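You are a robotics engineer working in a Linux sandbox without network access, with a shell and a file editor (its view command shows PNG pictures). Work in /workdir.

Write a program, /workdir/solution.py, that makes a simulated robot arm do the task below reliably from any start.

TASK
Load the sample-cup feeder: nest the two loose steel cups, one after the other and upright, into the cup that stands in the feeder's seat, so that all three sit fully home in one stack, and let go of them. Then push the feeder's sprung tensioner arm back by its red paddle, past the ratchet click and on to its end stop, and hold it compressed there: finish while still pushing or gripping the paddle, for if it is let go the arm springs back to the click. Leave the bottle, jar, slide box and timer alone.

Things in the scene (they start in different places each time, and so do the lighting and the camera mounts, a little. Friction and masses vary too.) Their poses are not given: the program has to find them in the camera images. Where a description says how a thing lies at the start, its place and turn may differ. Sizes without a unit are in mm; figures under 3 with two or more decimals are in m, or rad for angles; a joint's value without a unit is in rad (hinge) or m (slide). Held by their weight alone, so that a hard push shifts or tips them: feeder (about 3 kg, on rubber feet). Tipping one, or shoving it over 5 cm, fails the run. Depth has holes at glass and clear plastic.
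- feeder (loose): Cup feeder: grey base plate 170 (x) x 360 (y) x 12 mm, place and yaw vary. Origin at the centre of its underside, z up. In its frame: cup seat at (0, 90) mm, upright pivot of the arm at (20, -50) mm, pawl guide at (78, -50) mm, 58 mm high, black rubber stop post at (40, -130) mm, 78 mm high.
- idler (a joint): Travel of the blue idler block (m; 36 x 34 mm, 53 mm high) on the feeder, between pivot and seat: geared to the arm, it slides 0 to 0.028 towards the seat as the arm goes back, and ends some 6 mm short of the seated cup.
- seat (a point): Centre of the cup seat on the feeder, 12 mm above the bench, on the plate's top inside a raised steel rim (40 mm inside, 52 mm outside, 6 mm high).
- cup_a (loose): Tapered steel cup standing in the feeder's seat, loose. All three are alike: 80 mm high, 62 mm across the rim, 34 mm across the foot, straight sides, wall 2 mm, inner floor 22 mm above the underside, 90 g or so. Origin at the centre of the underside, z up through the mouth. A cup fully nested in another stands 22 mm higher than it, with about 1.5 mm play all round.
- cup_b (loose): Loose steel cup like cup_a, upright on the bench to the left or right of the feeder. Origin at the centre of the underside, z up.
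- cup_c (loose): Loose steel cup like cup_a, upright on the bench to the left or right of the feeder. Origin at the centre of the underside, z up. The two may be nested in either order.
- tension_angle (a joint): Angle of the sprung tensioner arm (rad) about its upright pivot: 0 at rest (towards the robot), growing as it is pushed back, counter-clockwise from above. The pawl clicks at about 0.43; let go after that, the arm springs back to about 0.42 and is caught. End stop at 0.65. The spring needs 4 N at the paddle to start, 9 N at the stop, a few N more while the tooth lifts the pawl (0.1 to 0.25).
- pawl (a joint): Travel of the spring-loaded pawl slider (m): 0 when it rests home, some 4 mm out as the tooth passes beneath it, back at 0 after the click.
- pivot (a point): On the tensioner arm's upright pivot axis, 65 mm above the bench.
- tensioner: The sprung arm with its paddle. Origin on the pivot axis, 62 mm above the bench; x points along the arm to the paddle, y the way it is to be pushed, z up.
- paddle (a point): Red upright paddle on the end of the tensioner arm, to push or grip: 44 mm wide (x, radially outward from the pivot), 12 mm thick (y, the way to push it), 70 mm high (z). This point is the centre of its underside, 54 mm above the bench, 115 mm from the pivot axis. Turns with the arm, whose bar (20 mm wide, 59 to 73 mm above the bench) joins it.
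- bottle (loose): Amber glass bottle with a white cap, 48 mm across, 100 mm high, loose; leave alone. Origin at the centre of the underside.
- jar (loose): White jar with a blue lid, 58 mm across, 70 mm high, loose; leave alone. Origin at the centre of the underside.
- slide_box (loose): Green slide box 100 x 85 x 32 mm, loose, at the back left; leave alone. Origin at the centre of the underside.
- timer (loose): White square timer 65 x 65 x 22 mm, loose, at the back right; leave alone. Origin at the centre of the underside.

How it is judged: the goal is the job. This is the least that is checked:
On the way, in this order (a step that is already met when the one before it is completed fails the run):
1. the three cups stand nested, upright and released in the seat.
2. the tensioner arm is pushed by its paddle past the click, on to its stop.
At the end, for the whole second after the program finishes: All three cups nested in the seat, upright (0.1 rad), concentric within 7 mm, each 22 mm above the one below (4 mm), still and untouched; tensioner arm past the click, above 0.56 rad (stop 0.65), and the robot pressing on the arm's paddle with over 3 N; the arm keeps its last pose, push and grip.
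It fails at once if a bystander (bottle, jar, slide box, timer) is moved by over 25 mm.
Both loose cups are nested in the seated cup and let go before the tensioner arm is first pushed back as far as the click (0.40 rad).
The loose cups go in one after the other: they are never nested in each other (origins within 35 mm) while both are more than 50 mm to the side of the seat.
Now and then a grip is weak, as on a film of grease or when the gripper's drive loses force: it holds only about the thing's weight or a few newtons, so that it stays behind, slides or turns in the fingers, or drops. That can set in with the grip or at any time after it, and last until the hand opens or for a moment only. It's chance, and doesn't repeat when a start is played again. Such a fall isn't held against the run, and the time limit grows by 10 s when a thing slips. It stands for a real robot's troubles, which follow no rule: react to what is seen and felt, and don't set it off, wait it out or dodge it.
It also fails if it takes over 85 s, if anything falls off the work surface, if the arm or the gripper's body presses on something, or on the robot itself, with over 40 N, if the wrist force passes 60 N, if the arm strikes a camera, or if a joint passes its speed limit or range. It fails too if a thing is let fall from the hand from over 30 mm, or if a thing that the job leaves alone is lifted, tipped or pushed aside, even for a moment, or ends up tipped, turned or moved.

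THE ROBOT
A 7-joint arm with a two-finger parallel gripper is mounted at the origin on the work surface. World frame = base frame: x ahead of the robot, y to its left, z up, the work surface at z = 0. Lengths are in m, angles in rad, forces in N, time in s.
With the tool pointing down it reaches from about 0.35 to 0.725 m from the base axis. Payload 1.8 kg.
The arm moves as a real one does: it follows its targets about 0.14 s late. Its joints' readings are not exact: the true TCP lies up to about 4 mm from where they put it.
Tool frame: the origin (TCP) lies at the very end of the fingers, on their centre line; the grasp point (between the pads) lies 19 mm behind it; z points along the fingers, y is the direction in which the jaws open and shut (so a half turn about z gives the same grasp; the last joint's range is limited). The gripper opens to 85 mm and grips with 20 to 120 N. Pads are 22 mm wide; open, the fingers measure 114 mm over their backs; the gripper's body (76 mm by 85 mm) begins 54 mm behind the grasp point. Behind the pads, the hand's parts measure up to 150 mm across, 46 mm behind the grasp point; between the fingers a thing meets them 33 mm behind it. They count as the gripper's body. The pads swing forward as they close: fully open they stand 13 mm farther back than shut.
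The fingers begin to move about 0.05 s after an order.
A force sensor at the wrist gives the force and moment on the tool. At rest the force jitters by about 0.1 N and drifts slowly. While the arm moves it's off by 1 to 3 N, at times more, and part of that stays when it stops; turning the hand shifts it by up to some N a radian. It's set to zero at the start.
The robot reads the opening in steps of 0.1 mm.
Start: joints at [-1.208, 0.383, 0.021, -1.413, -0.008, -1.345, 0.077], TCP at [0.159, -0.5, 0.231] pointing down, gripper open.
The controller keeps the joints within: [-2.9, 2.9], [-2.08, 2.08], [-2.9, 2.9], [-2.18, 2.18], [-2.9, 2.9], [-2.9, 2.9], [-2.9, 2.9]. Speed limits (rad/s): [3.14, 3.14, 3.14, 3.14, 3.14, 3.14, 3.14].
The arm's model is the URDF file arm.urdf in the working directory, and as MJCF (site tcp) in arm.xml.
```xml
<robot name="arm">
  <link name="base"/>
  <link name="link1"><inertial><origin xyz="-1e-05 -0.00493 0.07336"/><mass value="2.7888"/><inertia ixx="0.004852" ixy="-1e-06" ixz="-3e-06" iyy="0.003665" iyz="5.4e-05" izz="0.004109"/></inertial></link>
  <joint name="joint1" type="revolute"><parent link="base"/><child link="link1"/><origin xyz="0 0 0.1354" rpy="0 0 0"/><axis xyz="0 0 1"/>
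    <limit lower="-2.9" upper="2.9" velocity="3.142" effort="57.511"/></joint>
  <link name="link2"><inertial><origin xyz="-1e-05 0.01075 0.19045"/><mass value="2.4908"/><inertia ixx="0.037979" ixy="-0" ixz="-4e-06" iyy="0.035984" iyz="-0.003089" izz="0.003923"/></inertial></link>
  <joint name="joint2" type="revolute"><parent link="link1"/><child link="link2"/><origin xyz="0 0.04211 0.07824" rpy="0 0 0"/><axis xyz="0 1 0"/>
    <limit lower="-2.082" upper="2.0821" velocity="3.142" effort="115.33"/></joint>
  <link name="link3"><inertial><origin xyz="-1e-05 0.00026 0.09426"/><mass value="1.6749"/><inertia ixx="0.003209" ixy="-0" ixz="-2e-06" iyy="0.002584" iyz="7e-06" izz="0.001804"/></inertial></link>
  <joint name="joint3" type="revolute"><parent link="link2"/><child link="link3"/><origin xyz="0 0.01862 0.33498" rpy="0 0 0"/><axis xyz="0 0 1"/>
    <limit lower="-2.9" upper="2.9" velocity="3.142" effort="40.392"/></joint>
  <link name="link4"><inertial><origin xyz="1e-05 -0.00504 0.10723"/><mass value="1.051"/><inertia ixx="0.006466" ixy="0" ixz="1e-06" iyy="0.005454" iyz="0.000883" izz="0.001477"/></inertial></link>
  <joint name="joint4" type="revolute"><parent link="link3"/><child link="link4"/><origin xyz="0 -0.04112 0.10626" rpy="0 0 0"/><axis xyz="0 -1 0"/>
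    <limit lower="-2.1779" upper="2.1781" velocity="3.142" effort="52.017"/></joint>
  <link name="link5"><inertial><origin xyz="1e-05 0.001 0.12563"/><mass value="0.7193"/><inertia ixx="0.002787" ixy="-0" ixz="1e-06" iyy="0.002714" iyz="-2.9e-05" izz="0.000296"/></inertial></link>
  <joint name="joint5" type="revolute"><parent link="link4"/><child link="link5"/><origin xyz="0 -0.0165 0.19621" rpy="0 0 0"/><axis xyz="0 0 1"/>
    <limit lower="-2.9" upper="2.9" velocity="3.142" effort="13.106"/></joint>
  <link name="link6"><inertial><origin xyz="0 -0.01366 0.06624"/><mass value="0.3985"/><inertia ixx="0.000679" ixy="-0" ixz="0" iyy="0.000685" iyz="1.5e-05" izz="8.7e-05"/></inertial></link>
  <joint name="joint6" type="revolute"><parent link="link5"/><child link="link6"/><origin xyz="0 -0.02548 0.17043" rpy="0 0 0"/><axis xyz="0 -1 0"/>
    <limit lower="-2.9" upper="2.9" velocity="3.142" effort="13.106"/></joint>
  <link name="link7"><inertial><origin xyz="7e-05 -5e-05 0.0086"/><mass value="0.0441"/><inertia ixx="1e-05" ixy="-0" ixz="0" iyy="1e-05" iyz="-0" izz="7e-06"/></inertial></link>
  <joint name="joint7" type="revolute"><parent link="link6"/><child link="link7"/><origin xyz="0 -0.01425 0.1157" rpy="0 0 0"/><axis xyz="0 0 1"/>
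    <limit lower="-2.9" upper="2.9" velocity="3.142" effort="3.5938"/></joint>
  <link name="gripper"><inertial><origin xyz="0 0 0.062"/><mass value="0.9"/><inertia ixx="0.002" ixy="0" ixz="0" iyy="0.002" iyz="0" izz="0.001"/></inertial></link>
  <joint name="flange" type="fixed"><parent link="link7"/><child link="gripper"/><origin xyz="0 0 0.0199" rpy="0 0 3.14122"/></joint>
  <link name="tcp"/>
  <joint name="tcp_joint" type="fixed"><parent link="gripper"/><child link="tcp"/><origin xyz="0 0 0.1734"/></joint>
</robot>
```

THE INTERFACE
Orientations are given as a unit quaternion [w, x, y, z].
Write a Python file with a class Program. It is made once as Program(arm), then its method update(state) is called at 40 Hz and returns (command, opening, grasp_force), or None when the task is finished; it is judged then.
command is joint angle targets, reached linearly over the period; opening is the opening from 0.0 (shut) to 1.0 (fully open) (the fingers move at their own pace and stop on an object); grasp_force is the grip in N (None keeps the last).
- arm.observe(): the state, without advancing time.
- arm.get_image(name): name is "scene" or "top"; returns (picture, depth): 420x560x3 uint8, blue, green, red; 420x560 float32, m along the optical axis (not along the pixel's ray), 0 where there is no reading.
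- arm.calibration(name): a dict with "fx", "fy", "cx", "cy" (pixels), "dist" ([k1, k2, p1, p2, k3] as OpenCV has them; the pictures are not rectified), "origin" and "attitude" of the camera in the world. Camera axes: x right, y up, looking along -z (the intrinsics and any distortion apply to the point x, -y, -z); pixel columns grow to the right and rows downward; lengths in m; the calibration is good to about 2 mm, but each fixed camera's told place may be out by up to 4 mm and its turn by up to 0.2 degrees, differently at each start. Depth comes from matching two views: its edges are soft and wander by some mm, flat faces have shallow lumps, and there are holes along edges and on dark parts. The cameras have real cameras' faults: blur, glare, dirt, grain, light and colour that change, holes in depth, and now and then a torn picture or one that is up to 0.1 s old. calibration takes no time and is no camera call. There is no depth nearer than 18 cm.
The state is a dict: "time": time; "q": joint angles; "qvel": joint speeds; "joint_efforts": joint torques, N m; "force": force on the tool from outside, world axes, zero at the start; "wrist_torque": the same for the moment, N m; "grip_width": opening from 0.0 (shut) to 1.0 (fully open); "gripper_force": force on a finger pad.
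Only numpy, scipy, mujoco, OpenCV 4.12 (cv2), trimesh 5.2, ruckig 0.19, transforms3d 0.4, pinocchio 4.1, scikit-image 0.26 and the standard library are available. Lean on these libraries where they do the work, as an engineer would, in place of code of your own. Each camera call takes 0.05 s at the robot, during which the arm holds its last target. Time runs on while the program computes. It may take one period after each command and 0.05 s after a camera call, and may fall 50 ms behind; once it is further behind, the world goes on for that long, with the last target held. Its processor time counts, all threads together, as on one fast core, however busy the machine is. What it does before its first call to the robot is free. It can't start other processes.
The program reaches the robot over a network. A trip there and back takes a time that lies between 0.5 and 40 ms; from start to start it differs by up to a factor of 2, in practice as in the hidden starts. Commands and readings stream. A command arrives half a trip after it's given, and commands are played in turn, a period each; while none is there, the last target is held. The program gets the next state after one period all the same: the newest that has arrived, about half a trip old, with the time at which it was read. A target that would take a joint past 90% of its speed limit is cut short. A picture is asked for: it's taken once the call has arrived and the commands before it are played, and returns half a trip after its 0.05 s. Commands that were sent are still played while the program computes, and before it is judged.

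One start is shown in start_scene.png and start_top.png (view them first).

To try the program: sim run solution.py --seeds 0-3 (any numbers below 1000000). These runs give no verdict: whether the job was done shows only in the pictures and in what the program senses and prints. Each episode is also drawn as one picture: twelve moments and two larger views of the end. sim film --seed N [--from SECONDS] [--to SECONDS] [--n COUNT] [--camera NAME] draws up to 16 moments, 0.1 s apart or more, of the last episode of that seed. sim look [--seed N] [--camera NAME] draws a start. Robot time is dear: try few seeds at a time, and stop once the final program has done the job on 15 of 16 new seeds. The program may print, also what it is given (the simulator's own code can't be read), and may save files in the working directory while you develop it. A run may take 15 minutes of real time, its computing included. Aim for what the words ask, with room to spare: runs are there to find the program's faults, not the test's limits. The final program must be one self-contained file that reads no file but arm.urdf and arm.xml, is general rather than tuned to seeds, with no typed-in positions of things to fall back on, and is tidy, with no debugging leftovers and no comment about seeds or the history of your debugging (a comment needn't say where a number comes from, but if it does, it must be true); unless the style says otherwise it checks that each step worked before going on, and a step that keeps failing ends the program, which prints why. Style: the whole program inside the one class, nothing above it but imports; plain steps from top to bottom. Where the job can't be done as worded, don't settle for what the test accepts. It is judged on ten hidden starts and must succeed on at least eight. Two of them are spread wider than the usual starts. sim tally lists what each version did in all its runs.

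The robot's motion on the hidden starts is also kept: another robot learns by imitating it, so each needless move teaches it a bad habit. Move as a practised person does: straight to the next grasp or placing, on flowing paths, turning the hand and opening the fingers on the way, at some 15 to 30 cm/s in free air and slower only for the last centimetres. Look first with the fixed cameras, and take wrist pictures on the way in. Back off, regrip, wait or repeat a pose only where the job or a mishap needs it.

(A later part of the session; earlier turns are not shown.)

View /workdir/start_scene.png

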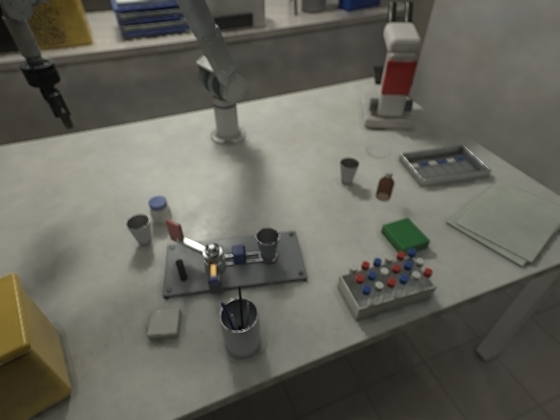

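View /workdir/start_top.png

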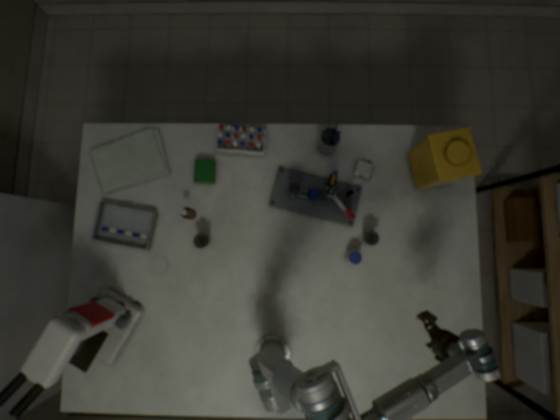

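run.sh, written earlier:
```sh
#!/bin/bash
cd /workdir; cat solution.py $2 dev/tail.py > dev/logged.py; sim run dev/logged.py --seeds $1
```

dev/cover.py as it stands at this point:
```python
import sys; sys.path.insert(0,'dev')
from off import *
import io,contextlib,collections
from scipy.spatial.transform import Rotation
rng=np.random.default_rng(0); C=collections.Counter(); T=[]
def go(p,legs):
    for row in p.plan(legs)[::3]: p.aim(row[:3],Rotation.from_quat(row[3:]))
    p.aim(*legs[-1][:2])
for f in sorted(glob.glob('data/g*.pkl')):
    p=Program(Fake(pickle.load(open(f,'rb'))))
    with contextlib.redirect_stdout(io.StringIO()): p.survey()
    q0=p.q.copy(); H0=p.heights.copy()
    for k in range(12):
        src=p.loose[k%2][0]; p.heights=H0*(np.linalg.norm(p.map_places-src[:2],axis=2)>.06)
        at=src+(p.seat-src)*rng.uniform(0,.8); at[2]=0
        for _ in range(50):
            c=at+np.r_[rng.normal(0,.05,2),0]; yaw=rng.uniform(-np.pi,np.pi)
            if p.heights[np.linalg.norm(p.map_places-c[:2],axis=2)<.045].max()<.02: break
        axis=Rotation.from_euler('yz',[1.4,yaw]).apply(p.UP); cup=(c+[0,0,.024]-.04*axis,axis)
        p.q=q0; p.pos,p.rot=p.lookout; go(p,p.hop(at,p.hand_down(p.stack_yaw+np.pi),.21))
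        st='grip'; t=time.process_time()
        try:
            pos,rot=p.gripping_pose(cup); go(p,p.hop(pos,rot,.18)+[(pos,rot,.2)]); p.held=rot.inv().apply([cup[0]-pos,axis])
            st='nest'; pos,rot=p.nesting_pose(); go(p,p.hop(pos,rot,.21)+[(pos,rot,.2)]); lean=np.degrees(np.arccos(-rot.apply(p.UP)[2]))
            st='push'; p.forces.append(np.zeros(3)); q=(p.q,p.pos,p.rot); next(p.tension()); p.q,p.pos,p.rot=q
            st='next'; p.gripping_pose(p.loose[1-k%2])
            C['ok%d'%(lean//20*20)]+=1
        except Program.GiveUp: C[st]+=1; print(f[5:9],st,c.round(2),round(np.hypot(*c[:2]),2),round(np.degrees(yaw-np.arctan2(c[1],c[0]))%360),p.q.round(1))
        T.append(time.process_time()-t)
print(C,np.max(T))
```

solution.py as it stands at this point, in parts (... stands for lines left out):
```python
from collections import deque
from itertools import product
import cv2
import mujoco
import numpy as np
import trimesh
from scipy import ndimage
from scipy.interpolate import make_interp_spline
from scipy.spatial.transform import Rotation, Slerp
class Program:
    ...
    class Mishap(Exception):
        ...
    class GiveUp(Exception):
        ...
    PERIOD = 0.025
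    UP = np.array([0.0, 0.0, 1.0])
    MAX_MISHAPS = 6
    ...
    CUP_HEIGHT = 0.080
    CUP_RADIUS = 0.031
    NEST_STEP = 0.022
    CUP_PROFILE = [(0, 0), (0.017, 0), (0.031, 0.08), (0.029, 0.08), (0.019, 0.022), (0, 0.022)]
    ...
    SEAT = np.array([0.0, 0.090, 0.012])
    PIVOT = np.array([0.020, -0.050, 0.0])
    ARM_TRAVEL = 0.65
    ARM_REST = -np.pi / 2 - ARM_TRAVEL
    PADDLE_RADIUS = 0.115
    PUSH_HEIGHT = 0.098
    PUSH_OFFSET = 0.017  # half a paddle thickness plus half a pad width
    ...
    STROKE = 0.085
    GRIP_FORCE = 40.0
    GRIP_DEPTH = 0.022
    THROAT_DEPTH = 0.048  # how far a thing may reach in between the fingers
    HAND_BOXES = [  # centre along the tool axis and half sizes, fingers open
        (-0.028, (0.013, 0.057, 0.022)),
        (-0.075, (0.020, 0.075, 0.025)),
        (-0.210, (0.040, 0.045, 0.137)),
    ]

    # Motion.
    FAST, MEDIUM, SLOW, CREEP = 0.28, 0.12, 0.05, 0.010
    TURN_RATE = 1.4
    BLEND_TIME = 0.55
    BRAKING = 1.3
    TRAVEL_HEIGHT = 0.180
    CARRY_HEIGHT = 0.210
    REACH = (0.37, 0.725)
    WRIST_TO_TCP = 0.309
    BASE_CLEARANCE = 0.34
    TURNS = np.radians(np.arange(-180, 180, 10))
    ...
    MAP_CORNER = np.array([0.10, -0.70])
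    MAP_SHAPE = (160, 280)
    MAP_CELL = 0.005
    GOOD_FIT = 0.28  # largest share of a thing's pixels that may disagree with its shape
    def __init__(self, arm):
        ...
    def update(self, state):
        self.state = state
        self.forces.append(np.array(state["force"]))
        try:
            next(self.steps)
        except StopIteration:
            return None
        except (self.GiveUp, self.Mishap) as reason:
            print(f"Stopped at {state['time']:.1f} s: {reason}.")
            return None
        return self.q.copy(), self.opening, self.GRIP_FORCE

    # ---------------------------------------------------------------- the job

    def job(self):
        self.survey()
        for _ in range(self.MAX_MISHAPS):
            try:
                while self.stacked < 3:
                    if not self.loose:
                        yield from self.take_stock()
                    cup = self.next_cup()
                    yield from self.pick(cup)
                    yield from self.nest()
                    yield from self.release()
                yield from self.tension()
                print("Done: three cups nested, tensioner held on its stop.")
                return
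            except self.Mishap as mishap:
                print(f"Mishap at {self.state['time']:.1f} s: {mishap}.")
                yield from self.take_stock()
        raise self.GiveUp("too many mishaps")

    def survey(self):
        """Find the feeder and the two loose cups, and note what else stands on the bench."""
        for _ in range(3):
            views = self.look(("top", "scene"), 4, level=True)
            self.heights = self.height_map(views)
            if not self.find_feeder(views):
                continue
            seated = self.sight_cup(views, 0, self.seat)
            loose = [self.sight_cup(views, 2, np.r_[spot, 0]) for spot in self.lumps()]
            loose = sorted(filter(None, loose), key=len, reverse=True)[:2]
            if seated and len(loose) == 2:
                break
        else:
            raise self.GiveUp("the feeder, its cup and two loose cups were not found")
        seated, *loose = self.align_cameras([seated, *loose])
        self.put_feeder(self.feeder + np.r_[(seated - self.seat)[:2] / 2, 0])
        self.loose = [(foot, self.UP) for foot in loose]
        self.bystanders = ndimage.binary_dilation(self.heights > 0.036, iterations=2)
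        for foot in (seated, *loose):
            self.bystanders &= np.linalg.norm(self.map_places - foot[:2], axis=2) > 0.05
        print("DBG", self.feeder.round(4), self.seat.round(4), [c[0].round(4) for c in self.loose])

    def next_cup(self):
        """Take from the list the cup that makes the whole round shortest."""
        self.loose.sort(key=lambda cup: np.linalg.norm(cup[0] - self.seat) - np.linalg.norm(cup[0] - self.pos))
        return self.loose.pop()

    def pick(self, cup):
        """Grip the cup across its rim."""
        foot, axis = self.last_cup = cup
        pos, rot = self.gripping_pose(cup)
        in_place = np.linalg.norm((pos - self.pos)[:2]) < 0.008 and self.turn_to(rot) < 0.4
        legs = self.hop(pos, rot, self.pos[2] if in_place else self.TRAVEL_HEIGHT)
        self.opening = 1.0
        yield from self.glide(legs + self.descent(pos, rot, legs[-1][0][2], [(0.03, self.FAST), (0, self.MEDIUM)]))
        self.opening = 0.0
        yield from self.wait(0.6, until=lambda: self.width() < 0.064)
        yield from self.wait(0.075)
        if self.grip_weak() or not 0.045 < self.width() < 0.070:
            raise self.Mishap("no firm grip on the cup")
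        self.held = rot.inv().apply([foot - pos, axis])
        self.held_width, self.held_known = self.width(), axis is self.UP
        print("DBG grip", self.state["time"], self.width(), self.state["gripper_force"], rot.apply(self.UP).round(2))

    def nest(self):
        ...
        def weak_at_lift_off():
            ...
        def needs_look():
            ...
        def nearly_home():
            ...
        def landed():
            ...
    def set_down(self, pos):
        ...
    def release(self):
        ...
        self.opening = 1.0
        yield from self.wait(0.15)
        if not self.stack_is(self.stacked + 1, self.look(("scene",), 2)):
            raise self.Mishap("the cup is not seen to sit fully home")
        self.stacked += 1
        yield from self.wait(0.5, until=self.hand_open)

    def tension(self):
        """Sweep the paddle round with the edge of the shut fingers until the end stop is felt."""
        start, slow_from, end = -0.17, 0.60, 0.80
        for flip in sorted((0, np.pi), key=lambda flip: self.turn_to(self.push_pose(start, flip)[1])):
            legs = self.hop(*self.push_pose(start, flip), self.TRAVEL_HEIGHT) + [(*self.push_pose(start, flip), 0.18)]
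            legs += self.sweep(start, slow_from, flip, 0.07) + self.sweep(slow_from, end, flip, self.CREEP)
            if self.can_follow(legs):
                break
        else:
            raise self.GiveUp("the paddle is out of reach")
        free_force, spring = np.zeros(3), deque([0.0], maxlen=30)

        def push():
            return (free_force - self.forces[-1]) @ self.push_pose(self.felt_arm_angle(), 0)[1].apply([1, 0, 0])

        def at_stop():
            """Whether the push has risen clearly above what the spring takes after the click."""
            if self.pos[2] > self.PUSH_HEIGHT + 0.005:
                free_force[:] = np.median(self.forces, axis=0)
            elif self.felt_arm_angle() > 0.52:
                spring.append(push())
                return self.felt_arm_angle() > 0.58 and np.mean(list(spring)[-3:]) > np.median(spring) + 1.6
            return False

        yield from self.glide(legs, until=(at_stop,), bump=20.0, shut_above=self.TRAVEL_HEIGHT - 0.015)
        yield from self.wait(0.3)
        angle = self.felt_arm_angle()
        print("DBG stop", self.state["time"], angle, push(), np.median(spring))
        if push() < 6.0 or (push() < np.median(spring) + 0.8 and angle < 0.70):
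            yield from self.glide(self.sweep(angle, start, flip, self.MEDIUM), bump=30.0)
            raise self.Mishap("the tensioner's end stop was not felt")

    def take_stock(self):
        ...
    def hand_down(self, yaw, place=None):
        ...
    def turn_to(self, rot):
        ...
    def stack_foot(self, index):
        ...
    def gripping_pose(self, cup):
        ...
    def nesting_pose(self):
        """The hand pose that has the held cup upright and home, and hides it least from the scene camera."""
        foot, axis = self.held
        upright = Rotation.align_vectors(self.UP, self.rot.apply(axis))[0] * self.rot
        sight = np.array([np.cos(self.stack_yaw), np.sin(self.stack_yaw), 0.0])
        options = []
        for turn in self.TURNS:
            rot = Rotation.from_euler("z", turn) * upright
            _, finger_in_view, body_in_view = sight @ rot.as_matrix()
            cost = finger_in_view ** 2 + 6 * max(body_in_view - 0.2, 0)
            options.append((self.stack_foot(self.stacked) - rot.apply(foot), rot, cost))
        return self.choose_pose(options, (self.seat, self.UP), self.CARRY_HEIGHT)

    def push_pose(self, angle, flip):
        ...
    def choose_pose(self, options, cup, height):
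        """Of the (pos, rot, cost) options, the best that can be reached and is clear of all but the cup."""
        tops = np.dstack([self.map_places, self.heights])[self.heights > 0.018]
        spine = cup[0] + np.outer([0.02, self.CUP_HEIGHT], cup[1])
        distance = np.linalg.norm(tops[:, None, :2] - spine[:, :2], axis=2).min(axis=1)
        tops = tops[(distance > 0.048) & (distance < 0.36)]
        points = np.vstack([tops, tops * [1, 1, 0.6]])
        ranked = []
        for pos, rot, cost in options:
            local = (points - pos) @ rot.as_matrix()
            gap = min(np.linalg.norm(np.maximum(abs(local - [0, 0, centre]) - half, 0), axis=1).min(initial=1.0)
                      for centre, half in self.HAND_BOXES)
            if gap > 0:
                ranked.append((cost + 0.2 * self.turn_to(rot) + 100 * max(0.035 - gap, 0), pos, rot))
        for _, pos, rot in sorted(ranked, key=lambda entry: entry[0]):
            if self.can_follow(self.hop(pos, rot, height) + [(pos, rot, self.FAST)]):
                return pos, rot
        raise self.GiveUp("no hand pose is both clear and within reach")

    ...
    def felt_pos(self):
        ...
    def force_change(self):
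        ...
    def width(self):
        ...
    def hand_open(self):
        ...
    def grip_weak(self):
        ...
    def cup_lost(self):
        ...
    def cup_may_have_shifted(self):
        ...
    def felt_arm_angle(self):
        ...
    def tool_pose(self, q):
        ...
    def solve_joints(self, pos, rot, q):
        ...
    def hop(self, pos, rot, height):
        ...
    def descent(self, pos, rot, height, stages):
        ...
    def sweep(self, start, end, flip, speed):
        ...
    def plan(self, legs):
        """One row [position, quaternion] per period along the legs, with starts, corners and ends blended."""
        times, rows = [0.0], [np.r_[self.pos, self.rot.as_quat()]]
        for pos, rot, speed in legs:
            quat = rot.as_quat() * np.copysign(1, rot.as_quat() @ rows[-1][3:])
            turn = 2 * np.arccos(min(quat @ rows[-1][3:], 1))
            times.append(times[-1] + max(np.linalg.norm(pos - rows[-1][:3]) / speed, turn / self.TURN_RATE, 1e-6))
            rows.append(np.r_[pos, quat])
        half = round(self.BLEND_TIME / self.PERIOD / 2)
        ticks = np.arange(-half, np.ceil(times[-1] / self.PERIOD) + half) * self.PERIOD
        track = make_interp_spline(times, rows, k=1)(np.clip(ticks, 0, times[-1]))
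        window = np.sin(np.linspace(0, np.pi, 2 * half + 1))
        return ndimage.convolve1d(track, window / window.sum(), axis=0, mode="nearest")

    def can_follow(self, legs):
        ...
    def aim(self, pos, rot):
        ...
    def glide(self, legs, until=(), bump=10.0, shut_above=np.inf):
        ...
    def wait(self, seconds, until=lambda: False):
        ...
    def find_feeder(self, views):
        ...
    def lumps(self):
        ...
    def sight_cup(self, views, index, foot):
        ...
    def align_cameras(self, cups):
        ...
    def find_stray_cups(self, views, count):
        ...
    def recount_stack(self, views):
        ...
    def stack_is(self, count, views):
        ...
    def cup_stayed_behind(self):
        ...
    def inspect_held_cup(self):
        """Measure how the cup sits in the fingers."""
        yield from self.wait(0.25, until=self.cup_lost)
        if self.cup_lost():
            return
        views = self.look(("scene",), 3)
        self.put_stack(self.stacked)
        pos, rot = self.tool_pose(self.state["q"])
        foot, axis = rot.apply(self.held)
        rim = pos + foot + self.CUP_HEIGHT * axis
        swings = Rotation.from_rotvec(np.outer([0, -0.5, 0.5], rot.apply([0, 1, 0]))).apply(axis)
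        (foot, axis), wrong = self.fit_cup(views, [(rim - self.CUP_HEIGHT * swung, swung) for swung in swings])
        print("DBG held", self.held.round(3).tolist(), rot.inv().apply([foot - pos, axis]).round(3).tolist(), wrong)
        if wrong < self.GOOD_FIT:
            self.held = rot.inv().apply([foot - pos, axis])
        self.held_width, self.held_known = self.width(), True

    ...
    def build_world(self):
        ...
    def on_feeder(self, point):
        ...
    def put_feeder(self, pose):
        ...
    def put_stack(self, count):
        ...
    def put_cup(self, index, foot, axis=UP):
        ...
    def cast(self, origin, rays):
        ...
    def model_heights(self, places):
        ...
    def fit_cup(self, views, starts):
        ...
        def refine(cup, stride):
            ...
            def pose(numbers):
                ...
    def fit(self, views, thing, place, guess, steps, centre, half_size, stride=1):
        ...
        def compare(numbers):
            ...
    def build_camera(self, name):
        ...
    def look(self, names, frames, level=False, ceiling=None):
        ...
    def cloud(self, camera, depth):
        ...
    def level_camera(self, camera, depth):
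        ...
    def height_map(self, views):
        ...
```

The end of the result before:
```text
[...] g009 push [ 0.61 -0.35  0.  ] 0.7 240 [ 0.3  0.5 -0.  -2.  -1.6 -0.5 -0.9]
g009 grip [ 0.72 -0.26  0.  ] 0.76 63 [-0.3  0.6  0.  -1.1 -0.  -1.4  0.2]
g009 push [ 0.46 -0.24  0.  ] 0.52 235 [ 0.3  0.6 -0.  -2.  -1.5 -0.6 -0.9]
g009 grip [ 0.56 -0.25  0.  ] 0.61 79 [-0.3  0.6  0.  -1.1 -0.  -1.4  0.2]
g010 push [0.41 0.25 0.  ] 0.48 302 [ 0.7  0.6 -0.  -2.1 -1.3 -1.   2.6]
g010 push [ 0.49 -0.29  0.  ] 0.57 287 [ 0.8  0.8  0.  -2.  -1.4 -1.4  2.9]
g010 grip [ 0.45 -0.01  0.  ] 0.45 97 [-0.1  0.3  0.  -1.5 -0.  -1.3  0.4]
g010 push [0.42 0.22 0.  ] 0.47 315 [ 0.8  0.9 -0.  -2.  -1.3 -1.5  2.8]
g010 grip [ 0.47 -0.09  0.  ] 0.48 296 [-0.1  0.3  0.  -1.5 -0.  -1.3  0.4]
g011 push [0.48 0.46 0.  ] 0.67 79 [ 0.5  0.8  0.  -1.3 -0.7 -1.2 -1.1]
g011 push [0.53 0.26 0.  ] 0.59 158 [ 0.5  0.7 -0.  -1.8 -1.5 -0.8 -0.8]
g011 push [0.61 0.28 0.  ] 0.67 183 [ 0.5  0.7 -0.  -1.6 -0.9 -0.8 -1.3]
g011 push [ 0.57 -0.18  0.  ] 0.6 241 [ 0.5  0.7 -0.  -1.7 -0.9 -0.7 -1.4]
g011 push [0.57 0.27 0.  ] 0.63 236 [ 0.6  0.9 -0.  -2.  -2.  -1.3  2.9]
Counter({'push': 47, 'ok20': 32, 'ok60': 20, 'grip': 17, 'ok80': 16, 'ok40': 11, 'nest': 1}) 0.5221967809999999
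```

```bash
cd /workdir; export OMP_NUM_THREADS=1 OPENBLAS_NUM_THREADS=1; python - <<'E'
s=open('solution.py').read()
def swap(start,end,new):
    global s
    a=s.index(start); b=s.index(end,a); s=s[:a]+new+s[b:]
swap('        times, rows = [0.0]','        half = round','''        times, rows, last = [0.0], [np.r_[self.pos, self.rot.as_quat()]], self.rot
        for pos, rot, speed in legs:
            wrist_swing = self.WRIST_TO_TCP * np.linalg.norm(rot.apply(self.UP) - last.apply(self.UP))
            times.append(times[-1] + max(np.linalg.norm(pos - rows[-1][:3]) / speed, wrist_swing / self.FAST,
                                         (rot * last.inv()).magnitude() / self.TURN_RATE, 1e-6))
            rows.append(np.r_[pos, rot.as_quat() * np.copysign(1, rot.as_quat() @ rows[-1][3:])])
            last = rot
''')
open('solution.py','w').write(s)
s=open('dev/cover.py').read()
s=s.replace("for f in sorted","""def why(p,legs):
    q=p.q
    for i,row in enumerate(p.plan(legs)[::5]):
        r=Rotation.from_quat(row[3:]); last,q=q,p.solve_joints(row[:3],r,q); gp,gr=p.tool_pose(q)
        e=(np.linalg.norm(gp-row[:3]),(gr*r.inv()).magnitude(),abs(q-last).max()/.125,r.apply(p.UP)[2])
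        if e[0]>.002 or e[1]>.01 or e[2]>2.4 or e[3]>.05: return i,np.round(e,3).tolist(),q.round(1).tolist()
for f in sorted""")
s=s.replace("C[st]+=1; print(","C[st]+=1; st=='push' and [print('    ',why(p,p.hop(*p.push_pose(-.17,fl),.18))) for fl in (0,np.pi)]; print(")
open('dev/cover.py','w').write(s)
E
python dev/cover.py | tail -70
```

```text
g006 push [0.54 0.22 0.  ] 0.58 121 [ 0.7  0.8 -0.  -1.6 -1.3 -1.1 -0.7]
     (9, [0.031, 0.055, 1.46, -0.301], [0.5, 0.5, -0.0, -2.1, -2.2, -1.0, -0.8])
     None
g006 push [0.57 0.21 0.  ] 0.61 165 [ 0.7  1.  -0.  -1.7 -1.6 -1.4 -0.5]
g006 grip [0.47 0.39 0.  ] 0.61 257 [ 0.7  0.5  0.  -1.3 -0.  -1.3  1.3]
g006 grip [0.58 0.23 0.  ] 0.62 12 [ 0.5  0.6  0.  -1.1 -0.  -1.4  1.1]
     (11, [0.0, 0.0, 2.445, -0.849], [0.3, 0.4, 0.0, -1.8, -0.6, -0.6, -2.6])
     None
g006 push [0.59 0.25 0.  ] 0.64 108 [ 0.6  0.7  0.  -1.5 -0.8 -1.  -1.3]
g007 grip [ 0.44 -0.08  0.  ] 0.45 55 [ 0.1  0.3  0.  -1.5 -0.  -1.3  0.7]
     (9, [0.01, 0.016, 2.204, -0.579], [-0.0, 0.2, -0.0, -2.1, 1.6, -0.6, -1.7])
     None
g007 push [ 0.48 -0.1   0.  ] 0.5 16 [-0.1  0.7  0.  -1.9  1.7 -1.1 -2.6]
     (10, [0.024, 0.047, 0.958, -0.45], [0.8, 0.4, -0.0, -2.1, -1.5, -1.1, -1.1])
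     None
g007 push [ 0.46 -0.36  0.  ] 0.58 164 [ 0.8  1.   0.  -1.5 -1.1 -1.5 -0.6]
g007 grip [ 0.43 -0.08  0.  ] 0.44 132 [ 0.   0.3  0.  -1.6 -0.  -1.3  0.6]
     (6, [0.022, 0.037, 0.97, -0.411], [-0.1, 0.4, -0.0, -2.1, 2.0, -0.8, -2.4])
     None
g007 push [ 0.56 -0.4   0.  ] 0.68 35 [-0.1  0.7  0.  -2.1  2.  -1.  -2.8]
     (7, [0.008, 0.015, 1.203, -0.27], [-0.4, 0.5, -0.0, -2.1, 2.0, -1.0, -2.4])
     None
g008 push [ 0.42 -0.2   0.  ] 0.46 47 [-0.4  0.9  0.  -1.9  2.  -1.4 -2.9]
     (5, [0.005, 0.01, 0.595, -0.187], [0.5, 0.6, -0.0, -2.1, -2.0, -1.2, -0.4])
     None
g008 push [ 0.45 -0.09  0.  ] 0.46 160 [ 0.5  0.8 -0.  -2.  -1.9 -1.3 -0.2]
     (6, [0.04, 0.087, 1.101, -0.064], [0.4, 0.7, -0.0, -2.1, -2.1, -1.4, -0.4])
     None
g008 push [ 0.42 -0.05  0.  ] 0.42 182 [ 0.5  0.9 -0.  -2.  -1.8 -1.5 -0.2]
     (5, [0.013, 0.024, 0.51, -0.331], [0.4, 0.5, -0.0, -2.1, -2.0, -1.0, -0.5])
     None
g008 push [ 0.46 -0.07  0.  ] 0.46 201 [ 0.5  0.7 -0.  -2.1 -1.9 -1.1 -0.3]
     (7, [0.0, 0.0, 2.769, -0.577], [-0.3, 0.4, -0.0, -1.9, 1.5, -0.6, -1.7])
     None
g009 push [ 0.55 -0.07  0.  ] 0.55 41 [-0.4  0.7  0.  -1.9  2.  -1.  -2.7]
     (8, [0.0, 0.0, 2.531, -0.724], [0.0, 0.3, 0.0, -2.0, -1.3, -0.2, -2.0])
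     (6, [0.0, 0.0, 2.827, -0.809], [0.1, 0.4, 0.0, -1.8, -0.8, -0.5, -1.9])
g009 push [ 0.55 -0.16  0.  ] 0.58 201 [ 0.2  0.5 -0.  -2.  -1.7 -0.5 -0.9]
     (9, [0.0, 0.0, 3.752, -0.734], [0.0, 0.3, 0.0, -2.0, -1.1, -0.2, -2.3])
     (6, [0.0, 0.0, 2.593, -0.809], [0.2, 0.4, 0.0, -1.8, -0.8, -0.6, -1.8])
g009 push [ 0.61 -0.35  0.  ] 0.7 240 [ 0.3  0.5 -0.  -2.  -1.6 -0.5 -0.9]
g009 grip [ 0.72 -0.26  0.  ] 0.76 63 [-0.3  0.6  0.  -1.1 -0.  -1.4  0.2]
     (9, [0.0, 0.0, 2.699, -0.729], [0.0, 0.3, 0.0, -2.0, -1.2, -0.2, -2.1])
     (6, [0.0, 0.0, 2.45, -0.809], [0.2, 0.4, 0.0, -1.8, -0.8, -0.6, -1.8])
g009 push [ 0.46 -0.24  0.  ] 0.52 235 [ 0.3  0.6 -0.  -2.  -1.5 -0.6 -0.9]
g009 grip [ 0.56 -0.25  0.  ] 0.61 79 [-0.3  0.6  0.  -1.1 -0.  -1.4  0.2]
     (9, [0.0, 0.0, 2.492, -0.915], [0.2, 0.2, 0.0, -1.9, -0.5, -0.8, 1.2])
     (12, [0.0, 0.038, 0.686, -0.771], [0.4, 0.5, -0.0, -1.7, -0.7, -1.3, 2.9])
g010 push [0.41 0.25 0.  ] 0.48 302 [ 0.7  0.6 -0.  -2.1 -1.3 -1.   2.6]
     (7, [0.005, 0.009, 1.019, -0.484], [0.6, 0.4, 0.0, -2.1, -1.3, -1.1, 2.4])
     (8, [0.0, 0.063, 0.651, -0.29], [0.7, 0.7, -0.0, -1.8, -1.1, -1.5, 2.9])
g010 push [ 0.49 -0.29  0.  ] 0.57 287 [ 0.8  0.8  0.  -2.  -1.4 -1.4  2.9]
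g010 grip [ 0.45 -0.01  0.  ] 0.45 97 [-0.1  0.3  0.  -1.5 -0.  -1.3  0.4]
     (11, [0.0, 0.0, 2.434, -0.849], [0.3, 0.2, 0.0, -2.0, -0.7, -0.8, 1.5])
     (8, [0.0, 0.042, 0.626, -0.304], [0.7, 0.7, -0.0, -1.8, -1.0, -1.6, 2.9])
g010 push [0.42 0.22 0.  ] 0.47 315 [ 0.8  0.9 -0.  -2.  -1.3 -1.5  2.8]
g010 grip [ 0.47 -0.09  0.  ] 0.48 296 [-0.1  0.3  0.  -1.5 -0.  -1.3  0.4]
     (13, [0.0, 0.0, 2.729, -0.888], [0.3, 0.3, 0.0, -1.8, -0.5, -0.7, -2.8])
     None
g011 push [0.48 0.46 0.  ] 0.67 79 [ 0.5  0.8  0.  -1.3 -0.7 -1.2 -1.1]
     (10, [0.0, 0.0, 3.884, -0.746], [0.2, 0.3, 0.0, -2.1, -1.1, -0.3, -2.2])
     None
g011 push [0.53 0.26 0.  ] 0.59 158 [ 0.5  0.7 -0.  -1.8 -1.5 -0.8 -0.8]
     (10, [0.0, 0.0, 2.576, -0.866], [0.3, 0.3, 0.0, -1.8, -0.5, -0.6, -2.6])
     None
g011 push [0.61 0.28 0.  ] 0.67 183 [ 0.5  0.7 -0.  -1.6 -0.9 -0.8 -1.3]
     (9, [0.0, 0.0, 2.452, -0.855], [0.3, 0.4, 0.0, -1.8, -0.5, -0.6, -2.5])
     None
g011 push [ 0.57 -0.18  0.  ] 0.6 241 [ 0.5  0.7 -0.  -1.7 -0.9 -0.7 -1.4]
Counter({'push': 38, 'ok20': 32, 'ok80': 23, 'ok60': 22, 'grip': 17, 'ok40': 11, 'nest': 1}) 0.46822503199999943
```

```bash
cd /workdir; export OMP_NUM_THREADS=1 OPENBLAS_NUM_THREADS=1; python - <<'E'
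s=open('solution.py').read()
def swap(start,end,new):
    global s
    a=s.index(start); b=s.index(end,a); s=s[:a]+new+s[b:]
def rep(a,b):
    global s
    assert s.count(a)==1,(s.count(a),a); s=s.replace(a,b)
swap('    def next_cup','        in_place =','''    def next_grip(self):
        """Take from the list the cup that makes the round shortest and can be gripped; return it and the pose."""
        self.loose.sort(key=lambda cup: np.linalg.norm(cup[0] - self.pos) - np.linalg.norm(cup[0] - self.seat))
        for index, cup in enumerate(self.loose):
            pose = self.gripping_pose(cup)
            if pose:
                return self.loose.pop(index), pose
        raise self.GiveUp("a cup lies where the hand cannot grip it")

    def pick(self):
        """Grip the next cup across its rim."""
        self.last_cup, (pos, rot) = self.next_grip()
        foot, axis = self.last_cup
''')
rep('''                    cup = self.next_cup()
                    yield from self.pick(cup)
''','''                    yield from self.pick()
''')
rep('''                    yield from self.release()
''','''                    yield from self.release()
                    yield from self.straighten_hand()
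''')
rep('''        self.held = rot.inv().apply([foot - pos, axis])
        self.held_width, self.held_known = self.width(), axis is self.UP
''','''        self.held = rot.inv().apply([foot - pos, axis])
        self.held_width, self.held_known = self.width(), axis is self.UP
        self.heights[self.distance_from(self.last_cup) < 0.048] = 0.0
''')
rep('''    def tension(self):''','''    def straighten_hand(self):
        """If a fallen cup has left the hand leaning, lift it and point it down again."""
        if self.rot.apply(self.UP)[2] < -np.cos(0.4):
            return
        over, bearing = np.r_[self.pos[:2], self.CARRY_HEIGHT], np.arctan2(self.pos[1], self.pos[0])
        options = [(over, self.hand_down(bearing + turn), abs(turn)) for turn in self.TURNS]
        pose = self.choose_pose(options, (self.seat, self.UP), self.CARRY_HEIGHT)
        if not pose:
            raise self.GiveUp("the hand cannot be straightened")
        yield from self.glide(self.hop(*pose, self.CARRY_HEIGHT))

    def tension(self):''')
rep('''        return self.choose_pose(options, (self.seat, self.UP), self.CARRY_HEIGHT)

    def push_pose''','''        pose = self.choose_pose(options, (self.seat, self.UP), self.CARRY_HEIGHT)
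        if not pose:
            raise self.GiveUp("the held cup cannot be brought upright over the stack")
        return pose

    def push_pose''')
swap('        tops = np.dstack([self.map_places','        points = np.vstack','''        distance = self.distance_from(cup)
        near = (self.heights > 0.018) & (distance > 0.048) & (distance < 0.36)
        tops = np.c_[self.map_places[near], self.heights[near]]
''')
rep('''        raise self.GiveUp("no hand pose is both clear and within reach")
''','''        return None

    def distance_from(self, cup):
        """How far each cell of the map is from the cup's axis."""
        foot, axis = cup
        ends = foot + np.outer([0.02, self.CUP_HEIGHT], axis)
        return np.linalg.norm(self.map_places[:, :, None] - ends[:, :2], axis=3).min(axis=2)
''')
rep('''self.bystanders &= np.linalg.norm(self.map_places - foot[:2], axis=2) > 0.05''','''self.bystanders &= self.distance_from((foot, self.UP)) > 0.06''')
rep("wrist_swing / self.FAST,","wrist_swing / self.SWING_SPEED,")
rep("    TURN_RATE = 1.4\n","    TURN_RATE = 1.4\n    SWING_SPEED = 0.22\n")
rep("options, the best that can be reached and is clear of all but the cup.","options, the best in reach and clear of all but the cup, or None.")
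open('solution.py','w').write(s)
s=open('dev/cover.py').read()
s=s.replace("pos,rot=p.gripping_pose(cup);","p.loose0=p.loose; p.loose=[cup]; _,(pos,rot)=p.next_grip();")
s=s.replace("        src=p.loose[k%2][0]","        p.loose=getattr(p,'loose0',p.loose); src=p.loose[k%2][0]")
s=s.replace("            st='push';","            st='straight'; p.forces.append(np.zeros(3)); list(p.straighten_hand())\n            st='push';")
s=s.replace("p.gripping_pose(p.loose[1-k%2])","p.loose=[p.loose0[1-k%2]]; p.next_grip()")
open('dev/cover.py','w').write(s)
E
python dev/cover.py | tail -50
```

```text
g002 grip [ 0.52 -0.13  0.  ] 0.53 179 [-0.2  0.3  0.  -1.6 -0.  -1.3  0. ]
g002 grip [ 0.59 -0.18  0.  ] 0.61 165 [-0.2  0.3  0.  -1.6 -0.  -1.3  0.1]
g002 nest [ 0.63 -0.45  0.  ] 0.77 34 [-0.6  1.2  0.  -0.6  0.1 -1.3 -0.6]
g003 grip [0.46 0.16 0.  ] 0.48 89 [ 0.5  0.5  0.  -1.3 -0.  -1.3  1.1]
g003 grip [0.48 0.32 0.  ] 0.58 97 [ 0.7  0.6  0.  -1.2 -0.  -1.4  1.3]
g003 grip [ 0.64 -0.07  0.  ] 0.65 217 [-0.1  0.6  0.  -1.2 -0.  -1.4  0.6]
g003 grip [0.49 0.3  0.  ] 0.57 72 [ 0.6  0.5  0.  -1.2 -0.  -1.4  1.2]
g003 grip [ 0.61 -0.09  0.  ] 0.62 61 [-0.1  0.6  0.  -1.2 -0.  -1.4  0.6]
g004 grip [ 0.63 -0.29  0.  ] 0.7 328 [-0.5  0.7  0.  -1.  -0.  -1.5  0.1]
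g004 grip [ 0.65 -0.25  0.  ] 0.7 260 [-0.3  0.6  0.  -1.1 -0.  -1.4  0.3]
g006 grip [0.47 0.39 0.  ] 0.61 257 [ 0.7  0.5  0.  -1.3 -0.  -1.3  1.3]
g006 grip [0.58 0.23 0.  ] 0.62 12 [ 0.5  0.6  0.  -1.1 -0.  -1.4  1.1]
g007 grip [ 0.44 -0.08  0.  ] 0.45 55 [ 0.1  0.3  0.  -1.5 -0.  -1.3  0.7]
g007 straight [ 0.66 -0.04  0.  ] 0.67 84 [ 0.9  0.9 -0.  -1.8  1.4  1.5  2.8]
g007 grip [ 0.43 -0.08  0.  ] 0.44 132 [ 0.   0.3  0.  -1.6 -0.  -1.3  0.6]
g009 grip [ 0.72 -0.26  0.  ] 0.76 63 [-0.3  0.6  0.  -1.1 -0.  -1.4  0.2]
g009 grip [ 0.56 -0.25  0.  ] 0.61 79 [-0.3  0.6  0.  -1.1 -0.  -1.4  0.2]
g010 grip [ 0.45 -0.01  0.  ] 0.45 97 [-0.1  0.3  0.  -1.5 -0.  -1.3  0.4]
g010 grip [ 0.47 -0.09  0.  ] 0.48 296 [-0.1  0.3  0.  -1.5 -0.  -1.3  0.4]
Counter({'ok20': 41, 'ok60': 35, 'ok80': 32, 'ok40': 17, 'grip': 17, 'nest': 1, 'straight': 1}) 0.654731132000002
```

```bash
cd /workdir; (dev/run.sh 10-11 dev/drop.py; dev/run.sh 13-14 dev/drop.py) | grep -v "DBG align"
```

```text
seed 10: ran (30.04 s, 1.47 s of it while the program computed)
  peaks (forces smoothed over 0.04 s; joint_speed as a share of its limit): {'wrist_N': 15.98, 'joint_speed': 0.54}
  printed:
    DBG [ 0.5864 -0.0471 -0.2788] [0.6112 0.0394 0.012 ] [array([ 0.3555, -0.2737,  0.    ]), array([0.5304, 0.4124, 0.    ])]
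    DBG grip 3.35 0.05893466042154567 42.15582802891731 [-0. -0. -1.]
    INJECT 4.45 [ 0.41  -0.207  0.21 ]
    DBG nest 4.95 cup_lost [-147.5 -178.6  117.1] [ 1.4  2.3 -0.2]
    Mishap at 5.0 s: the cup slipped out of the fingers.
    DBG stack 1 [ 0.2 -0.4 -0.2] 0.016
    DBG stray [ 0.3225 -0.2075] [ 0.378 -0.198  0.02  -0.973 -0.191  0.132] 0.002
    DBG stock 5.45 1 [] [array([0.527, 0.415, 0.   , 0.   , 0.   , 1.   ]), array([ 0.378, -0.198,  0.02 , -0.973, -0.191,  0.132])]
    DBG stack 1 [-0.1 -0.5 -0.3] 0.01
    DBG stray [ 0.3275 -0.2075] [ 0.375 -0.198  0.016 -0.959 -0.192  0.207] 0.004
    DBG stock 6.2083 1 [] [array([0.529, 0.412, 0.   , 0.   , 0.   , 1.   ]), array([ 0.375, -0.198,  0.016, -0.959, -0.192,  0.207])]
    DBG grip 9.3833 0.05893466042154567 40.95860288129188 [-0.18 -0.04 -0.98]
    DBG nest 12.4083 needs_look [-27.3 -16.3  94.5] [0.1 0.1 0.5]
    DBG held [[0.08, -0.0, -0.015], [-1.0, 0.0, -0.021]] [[0.08, 0.003, -0.009], [-0.999, -0.037, 0.012]] 0.030612244897959183
    DBG nest 14.3583 landed [ 0.8 -1.4  3.5] [-0.7  0.4  3.2]
    DBG stack 2 [-0.8  0.9  2.6] 0.003
    DBG grip 20.3833 0.058021955503512884 43.67672648280859 [ 0. -0. -1.]
    DBG nest 23.6083 landed [0.  0.2 1.5] [-0.1  0.4  4. ]
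    DBG stack 3 [-1.1 -1.6  2.3] 0.024
    DBG stop 28.7333 0.652290705578468 13.165605930734085 8.50357743203803
    Done: three cups nested, tensioner held on its stop.
    LOG /workdir/logs/222335_5171.pkl
seed 11: ran (24.92 s, 1.13 s of it while the program computed)
  peaks (forces smoothed over 0.04 s; joint_speed as a share of its limit): {'wrist_N': 7.69, 'joint_speed': 0.77}
  printed:
    DBG [ 0.6183  0.0468 -0.3795] [0.6517 0.1304 0.012 ] [array([ 0.4665, -0.4562,  0.    ]), array([0.5727, 0.406 , 0.    ])]
    DBG grip 3.1667 0.058804274004683854 43.715378902852535 [-0. -0. -1.]
    INJECT 4.3167 [ 0.497 -0.361  0.21 ]
    DBG nest 4.8167 cup_lost [-125.1 -403.9  118.9] [1.1 2.3 0.2]
    Mishap at 4.8 s: the cup slipped out of the fingers.
    DBG stack 1 [ 0.1 -0.8  0.4] 0.002
    DBG stray [ 0.5925 -0.3075] [ 0.554 -0.32   0.016  0.928  0.332  0.171] 0.015
    DBG stray [0.7075 0.3575] [ 0.67   0.369  0.032  0.922 -0.056 -0.384] 0.097
    DBG stock 5.3167 1 [] [array([0.574, 0.406, 0.   , 0.   , 0.   , 1.   ]), array([ 0.554, -0.32 ,  0.016,  0.928,  0.332,  0.171])]
    DBG stack 1 [ 0.  -0.3 -0.4] 0.029
    DBG stray [ 0.5975 -0.3075] [ 0.554 -0.32   0.017  0.925  0.331  0.186] 0.004
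    DBG stock 6.1667 1 [] [array([0.573, 0.404, 0.   , 0.   , 0.   , 1.   ]), array([ 0.554, -0.32 ,  0.017,  0.925,  0.331,  0.186])]
    DBG grip 9.3083 0.05893466042154567 43.90813167738088 [-0.26 -0.09 -0.96]
    DBG nest 12.1667 needs_look [ -3.1 -32.8 103.6] [-0.2  0.8  0. ]
    DBG held [[-0.071, -0.0, 0.016], [0.891, 0.0, -0.454]] [[-0.072, 0.003, 0.018], [0.894, 0.022, -0.448]] 0.07372400756143667
    DBG nest 14.4417 None [ 1.  -0.8  1.4] [-0.4 -0.4  2.2]
    DBG stack 2 [2.5 1.2 0.4] 0.0
    DBG grip 20.3333 0.05893466042154567 43.58868509531021 [ 0.  0. -1.]
    DBG nest 23.2333 landed [0.1 2.8 1.8] [-0.1  0.6  3.7]
    DBG stack 3 [-0.4  0.   0.6] 0.016
    Stopped at 23.6 s: the paddle is out of reach.
    LOG /workdir/logs/222328_5172.pkl
seed 10 drawn, picture: /workdir/pics/film_28_10.png
seed 11 drawn, picture: /workdir/pics/film_28_11.png
2 run
seed 13: ran (29.18 s, 1.12 s of it while the program computed)
  peaks (forces smoothed over 0.04 s; joint_speed as a share of its limit): {'wrist_N': 15.71, 'joint_speed': 0.69}
  printed:
    DBG [ 0.4977  0.0702 -0.1915] [0.5148 0.1585 0.012 ] [array([0.5136, 0.4046, 0.    ]), array([ 0.6608, -0.2731,  0.    ])]
    DBG grip 4.125 0.059065046838407506 43.67834899574518 [-0. -0. -1.]
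    INJECT 5.15 [ 0.64  -0.211  0.21 ]
    DBG nest 5.65 cup_lost [  97.5 -283.4  118.6] [-1.6  3.  -0.4]
    Mishap at 5.7 s: the cup slipped out of the fingers.
    DBG stack 1 [-0.1 -1.8  1.6] 0.016
    DBG stray [ 0.6525 -0.2725] [ 0.636 -0.225  0.017  0.279 -0.95   0.142] 0.0
    DBG stock 6.15 1 [] [array([0.513, 0.404, 0.   , 0.   , 0.   , 1.   ]), array([ 0.636, -0.225,  0.017,  0.279, -0.95 ,  0.142])]
    DBG stack 1 [-0.9 -1.9  1.6] 0.0
    DBG stray [ 0.6475 -0.2725] [ 0.637 -0.225  0.018  0.253 -0.957  0.141] 0.0
    DBG stock 6.8667 1 [] [array([0.513, 0.403, 0.   , 0.   , 0.   , 1.   ]), array([ 0.637, -0.225,  0.018,  0.253, -0.957,  0.141])]
    DBG grip 9.9 0.05893466042154567 43.42939205467701 [-0.05  0.17 -0.98]
    DBG nest 12.725 needs_look [  6.9 -32.4  97.6] [-0.9  1.9 -0.3]
    DBG held [[-0.076, -0.0, 0.007], [0.949, 0.0, -0.315]] [[-0.073, -0.0, 0.012], [0.937, 0.012, -0.35]] 0.05707196029776675
    DBG nest 14.725 landed [ 1.7 -0.5  2.9] [-1.  -0.4  4.9]
    DBG stack 2 [-2.   4.1 -0.3] 0.038
    DBG grip 19.9 0.059065046838407506 43.79111942835152 [ 0. -0. -1.]
    DBG nest 22.675 landed [0.7 1.1 1.7] [-0.2  0.2  4.2]
    DBG stack 3 [ 2.3 -1.5  4.4] 0.04
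    DBG stop 27.875 0.6561762728071355 12.37522648426769 8.504572359487916
    Done: three cups nested, tensioner held on its stop.
    LOG /workdir/logs/222419_8407.pkl
seed 14: ran (31.14 s, 1.78 s of it while the program computed)
  peaks (forces smoothed over 0.04 s; joint_speed as a share of its limit): {'wrist_N': 13.49, 'joint_speed': 0.73}
  printed:
    DBG [ 0.6239 -0.0676  0.3056] [0.5969 0.0182 0.012 ] [array([ 0.4767, -0.2907,  0.    ]), array([0.5124, 0.3509, 0.    ])]
    DBG grip 3.575 0.059065046838407506 43.149958681315184 [-0. -0. -1.]
    INJECT 4.75 [ 0.515 -0.191  0.21 ]
    DBG nest 5.25 cup_lost [ -50.3 -126.5  118.3] [1.6 2.4 0.7]
    Mishap at 5.2 s: the cup slipped out of the fingers.
    DBG stack 1 [0.2 1.2 0.1] 0.013
    DBG stray [ 0.5275 -0.2325] [ 0.502 -0.181  0.026  0.477 -0.872  0.109] 0.278
    DBG stock 5.75 1 [] [array([0.513, 0.351, 0.   , 0.   , 0.   , 1.   ]), array([ 0.502, -0.181,  0.026,  0.477, -0.872,  0.109])]
    DBG stack 1 [ 0.3  0.1 -0.1] 0.008
    DBG stray [ 0.4525 -0.2325] [ 0.458 -0.185  0.018 -0.207 -0.944  0.256] 0.065
    DBG stock 6.5333 1 [] [array([0.513, 0.35 , 0.   , 0.   , 0.   , 1.   ]), array([ 0.458, -0.185,  0.018, -0.207, -0.944,  0.256])]
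    DBG stack 1 [0.  0.6 0.4] 0.018
    DBG stray [ 0.4375 -0.2325] [ 0.45  -0.183  0.018 -0.263 -0.942  0.209] 0.016
    DBG stock 7.2583 1 [] [array([0.513, 0.35 , 0.   , 0.   , 0.   , 1.   ]), array([ 0.45 , -0.183,  0.018, -0.263, -0.942,  0.209])]
    DBG stack 1 [ 0.7  0.2 -0.7] 0.018
    DBG stray [ 0.4375 -0.2325] [ 0.45  -0.182  0.02  -0.303 -0.945  0.12 ] 0.002
    DBG stock 7.8083 1 [] [array([0.513, 0.351, 0.   , 0.   , 0.   , 1.   ]), array([ 0.45 , -0.182,  0.02 , -0.303, -0.945,  0.12 ])]
    DBG grip 10.9833 0.059065046838407506 42.85371930571273 [ 0.19  0.58 -0.8 ]
    DBG nest 13.4083 needs_look [-23.2 -24.3 108.6] [-0.4  0.4 -0.5]
    DBG held [[-0.057, 0.0, 0.034], [0.717, -0.0, -0.697]] [[-0.055, 0.001, 0.036], [0.708, -0.011, -0.707]] 0.07010309278350516
    DBG nest 15.3667 None [ 0.4 -0.2 -0.1] [ 0.1 -0.2  0.9]
    DBG stack 2 [1.9 0.3 0.7] 0.046
    DBG grip 20.4167 0.05893466042154567 43.725733514875174 [-0. -0. -1.]
    DBG nest 23.4917 landed [0.  0.7 1.8] [-0.5  0.9  4.6]
    DBG stack 3 [-3.2  1.1  0.5] 0.118
    DBG stop 29.8333 0.7063398832258388 9.667586470027778 9.42840526686733
    Done: three cups nested, tensioner held on its stop.
    LOG /workdir/logs/222430_8408.pkl
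seed 13 drawn, picture: /workdir/pics/film_30_13.png
seed 14 drawn, picture: /workdir/pics/film_30_14.png
2 run
```

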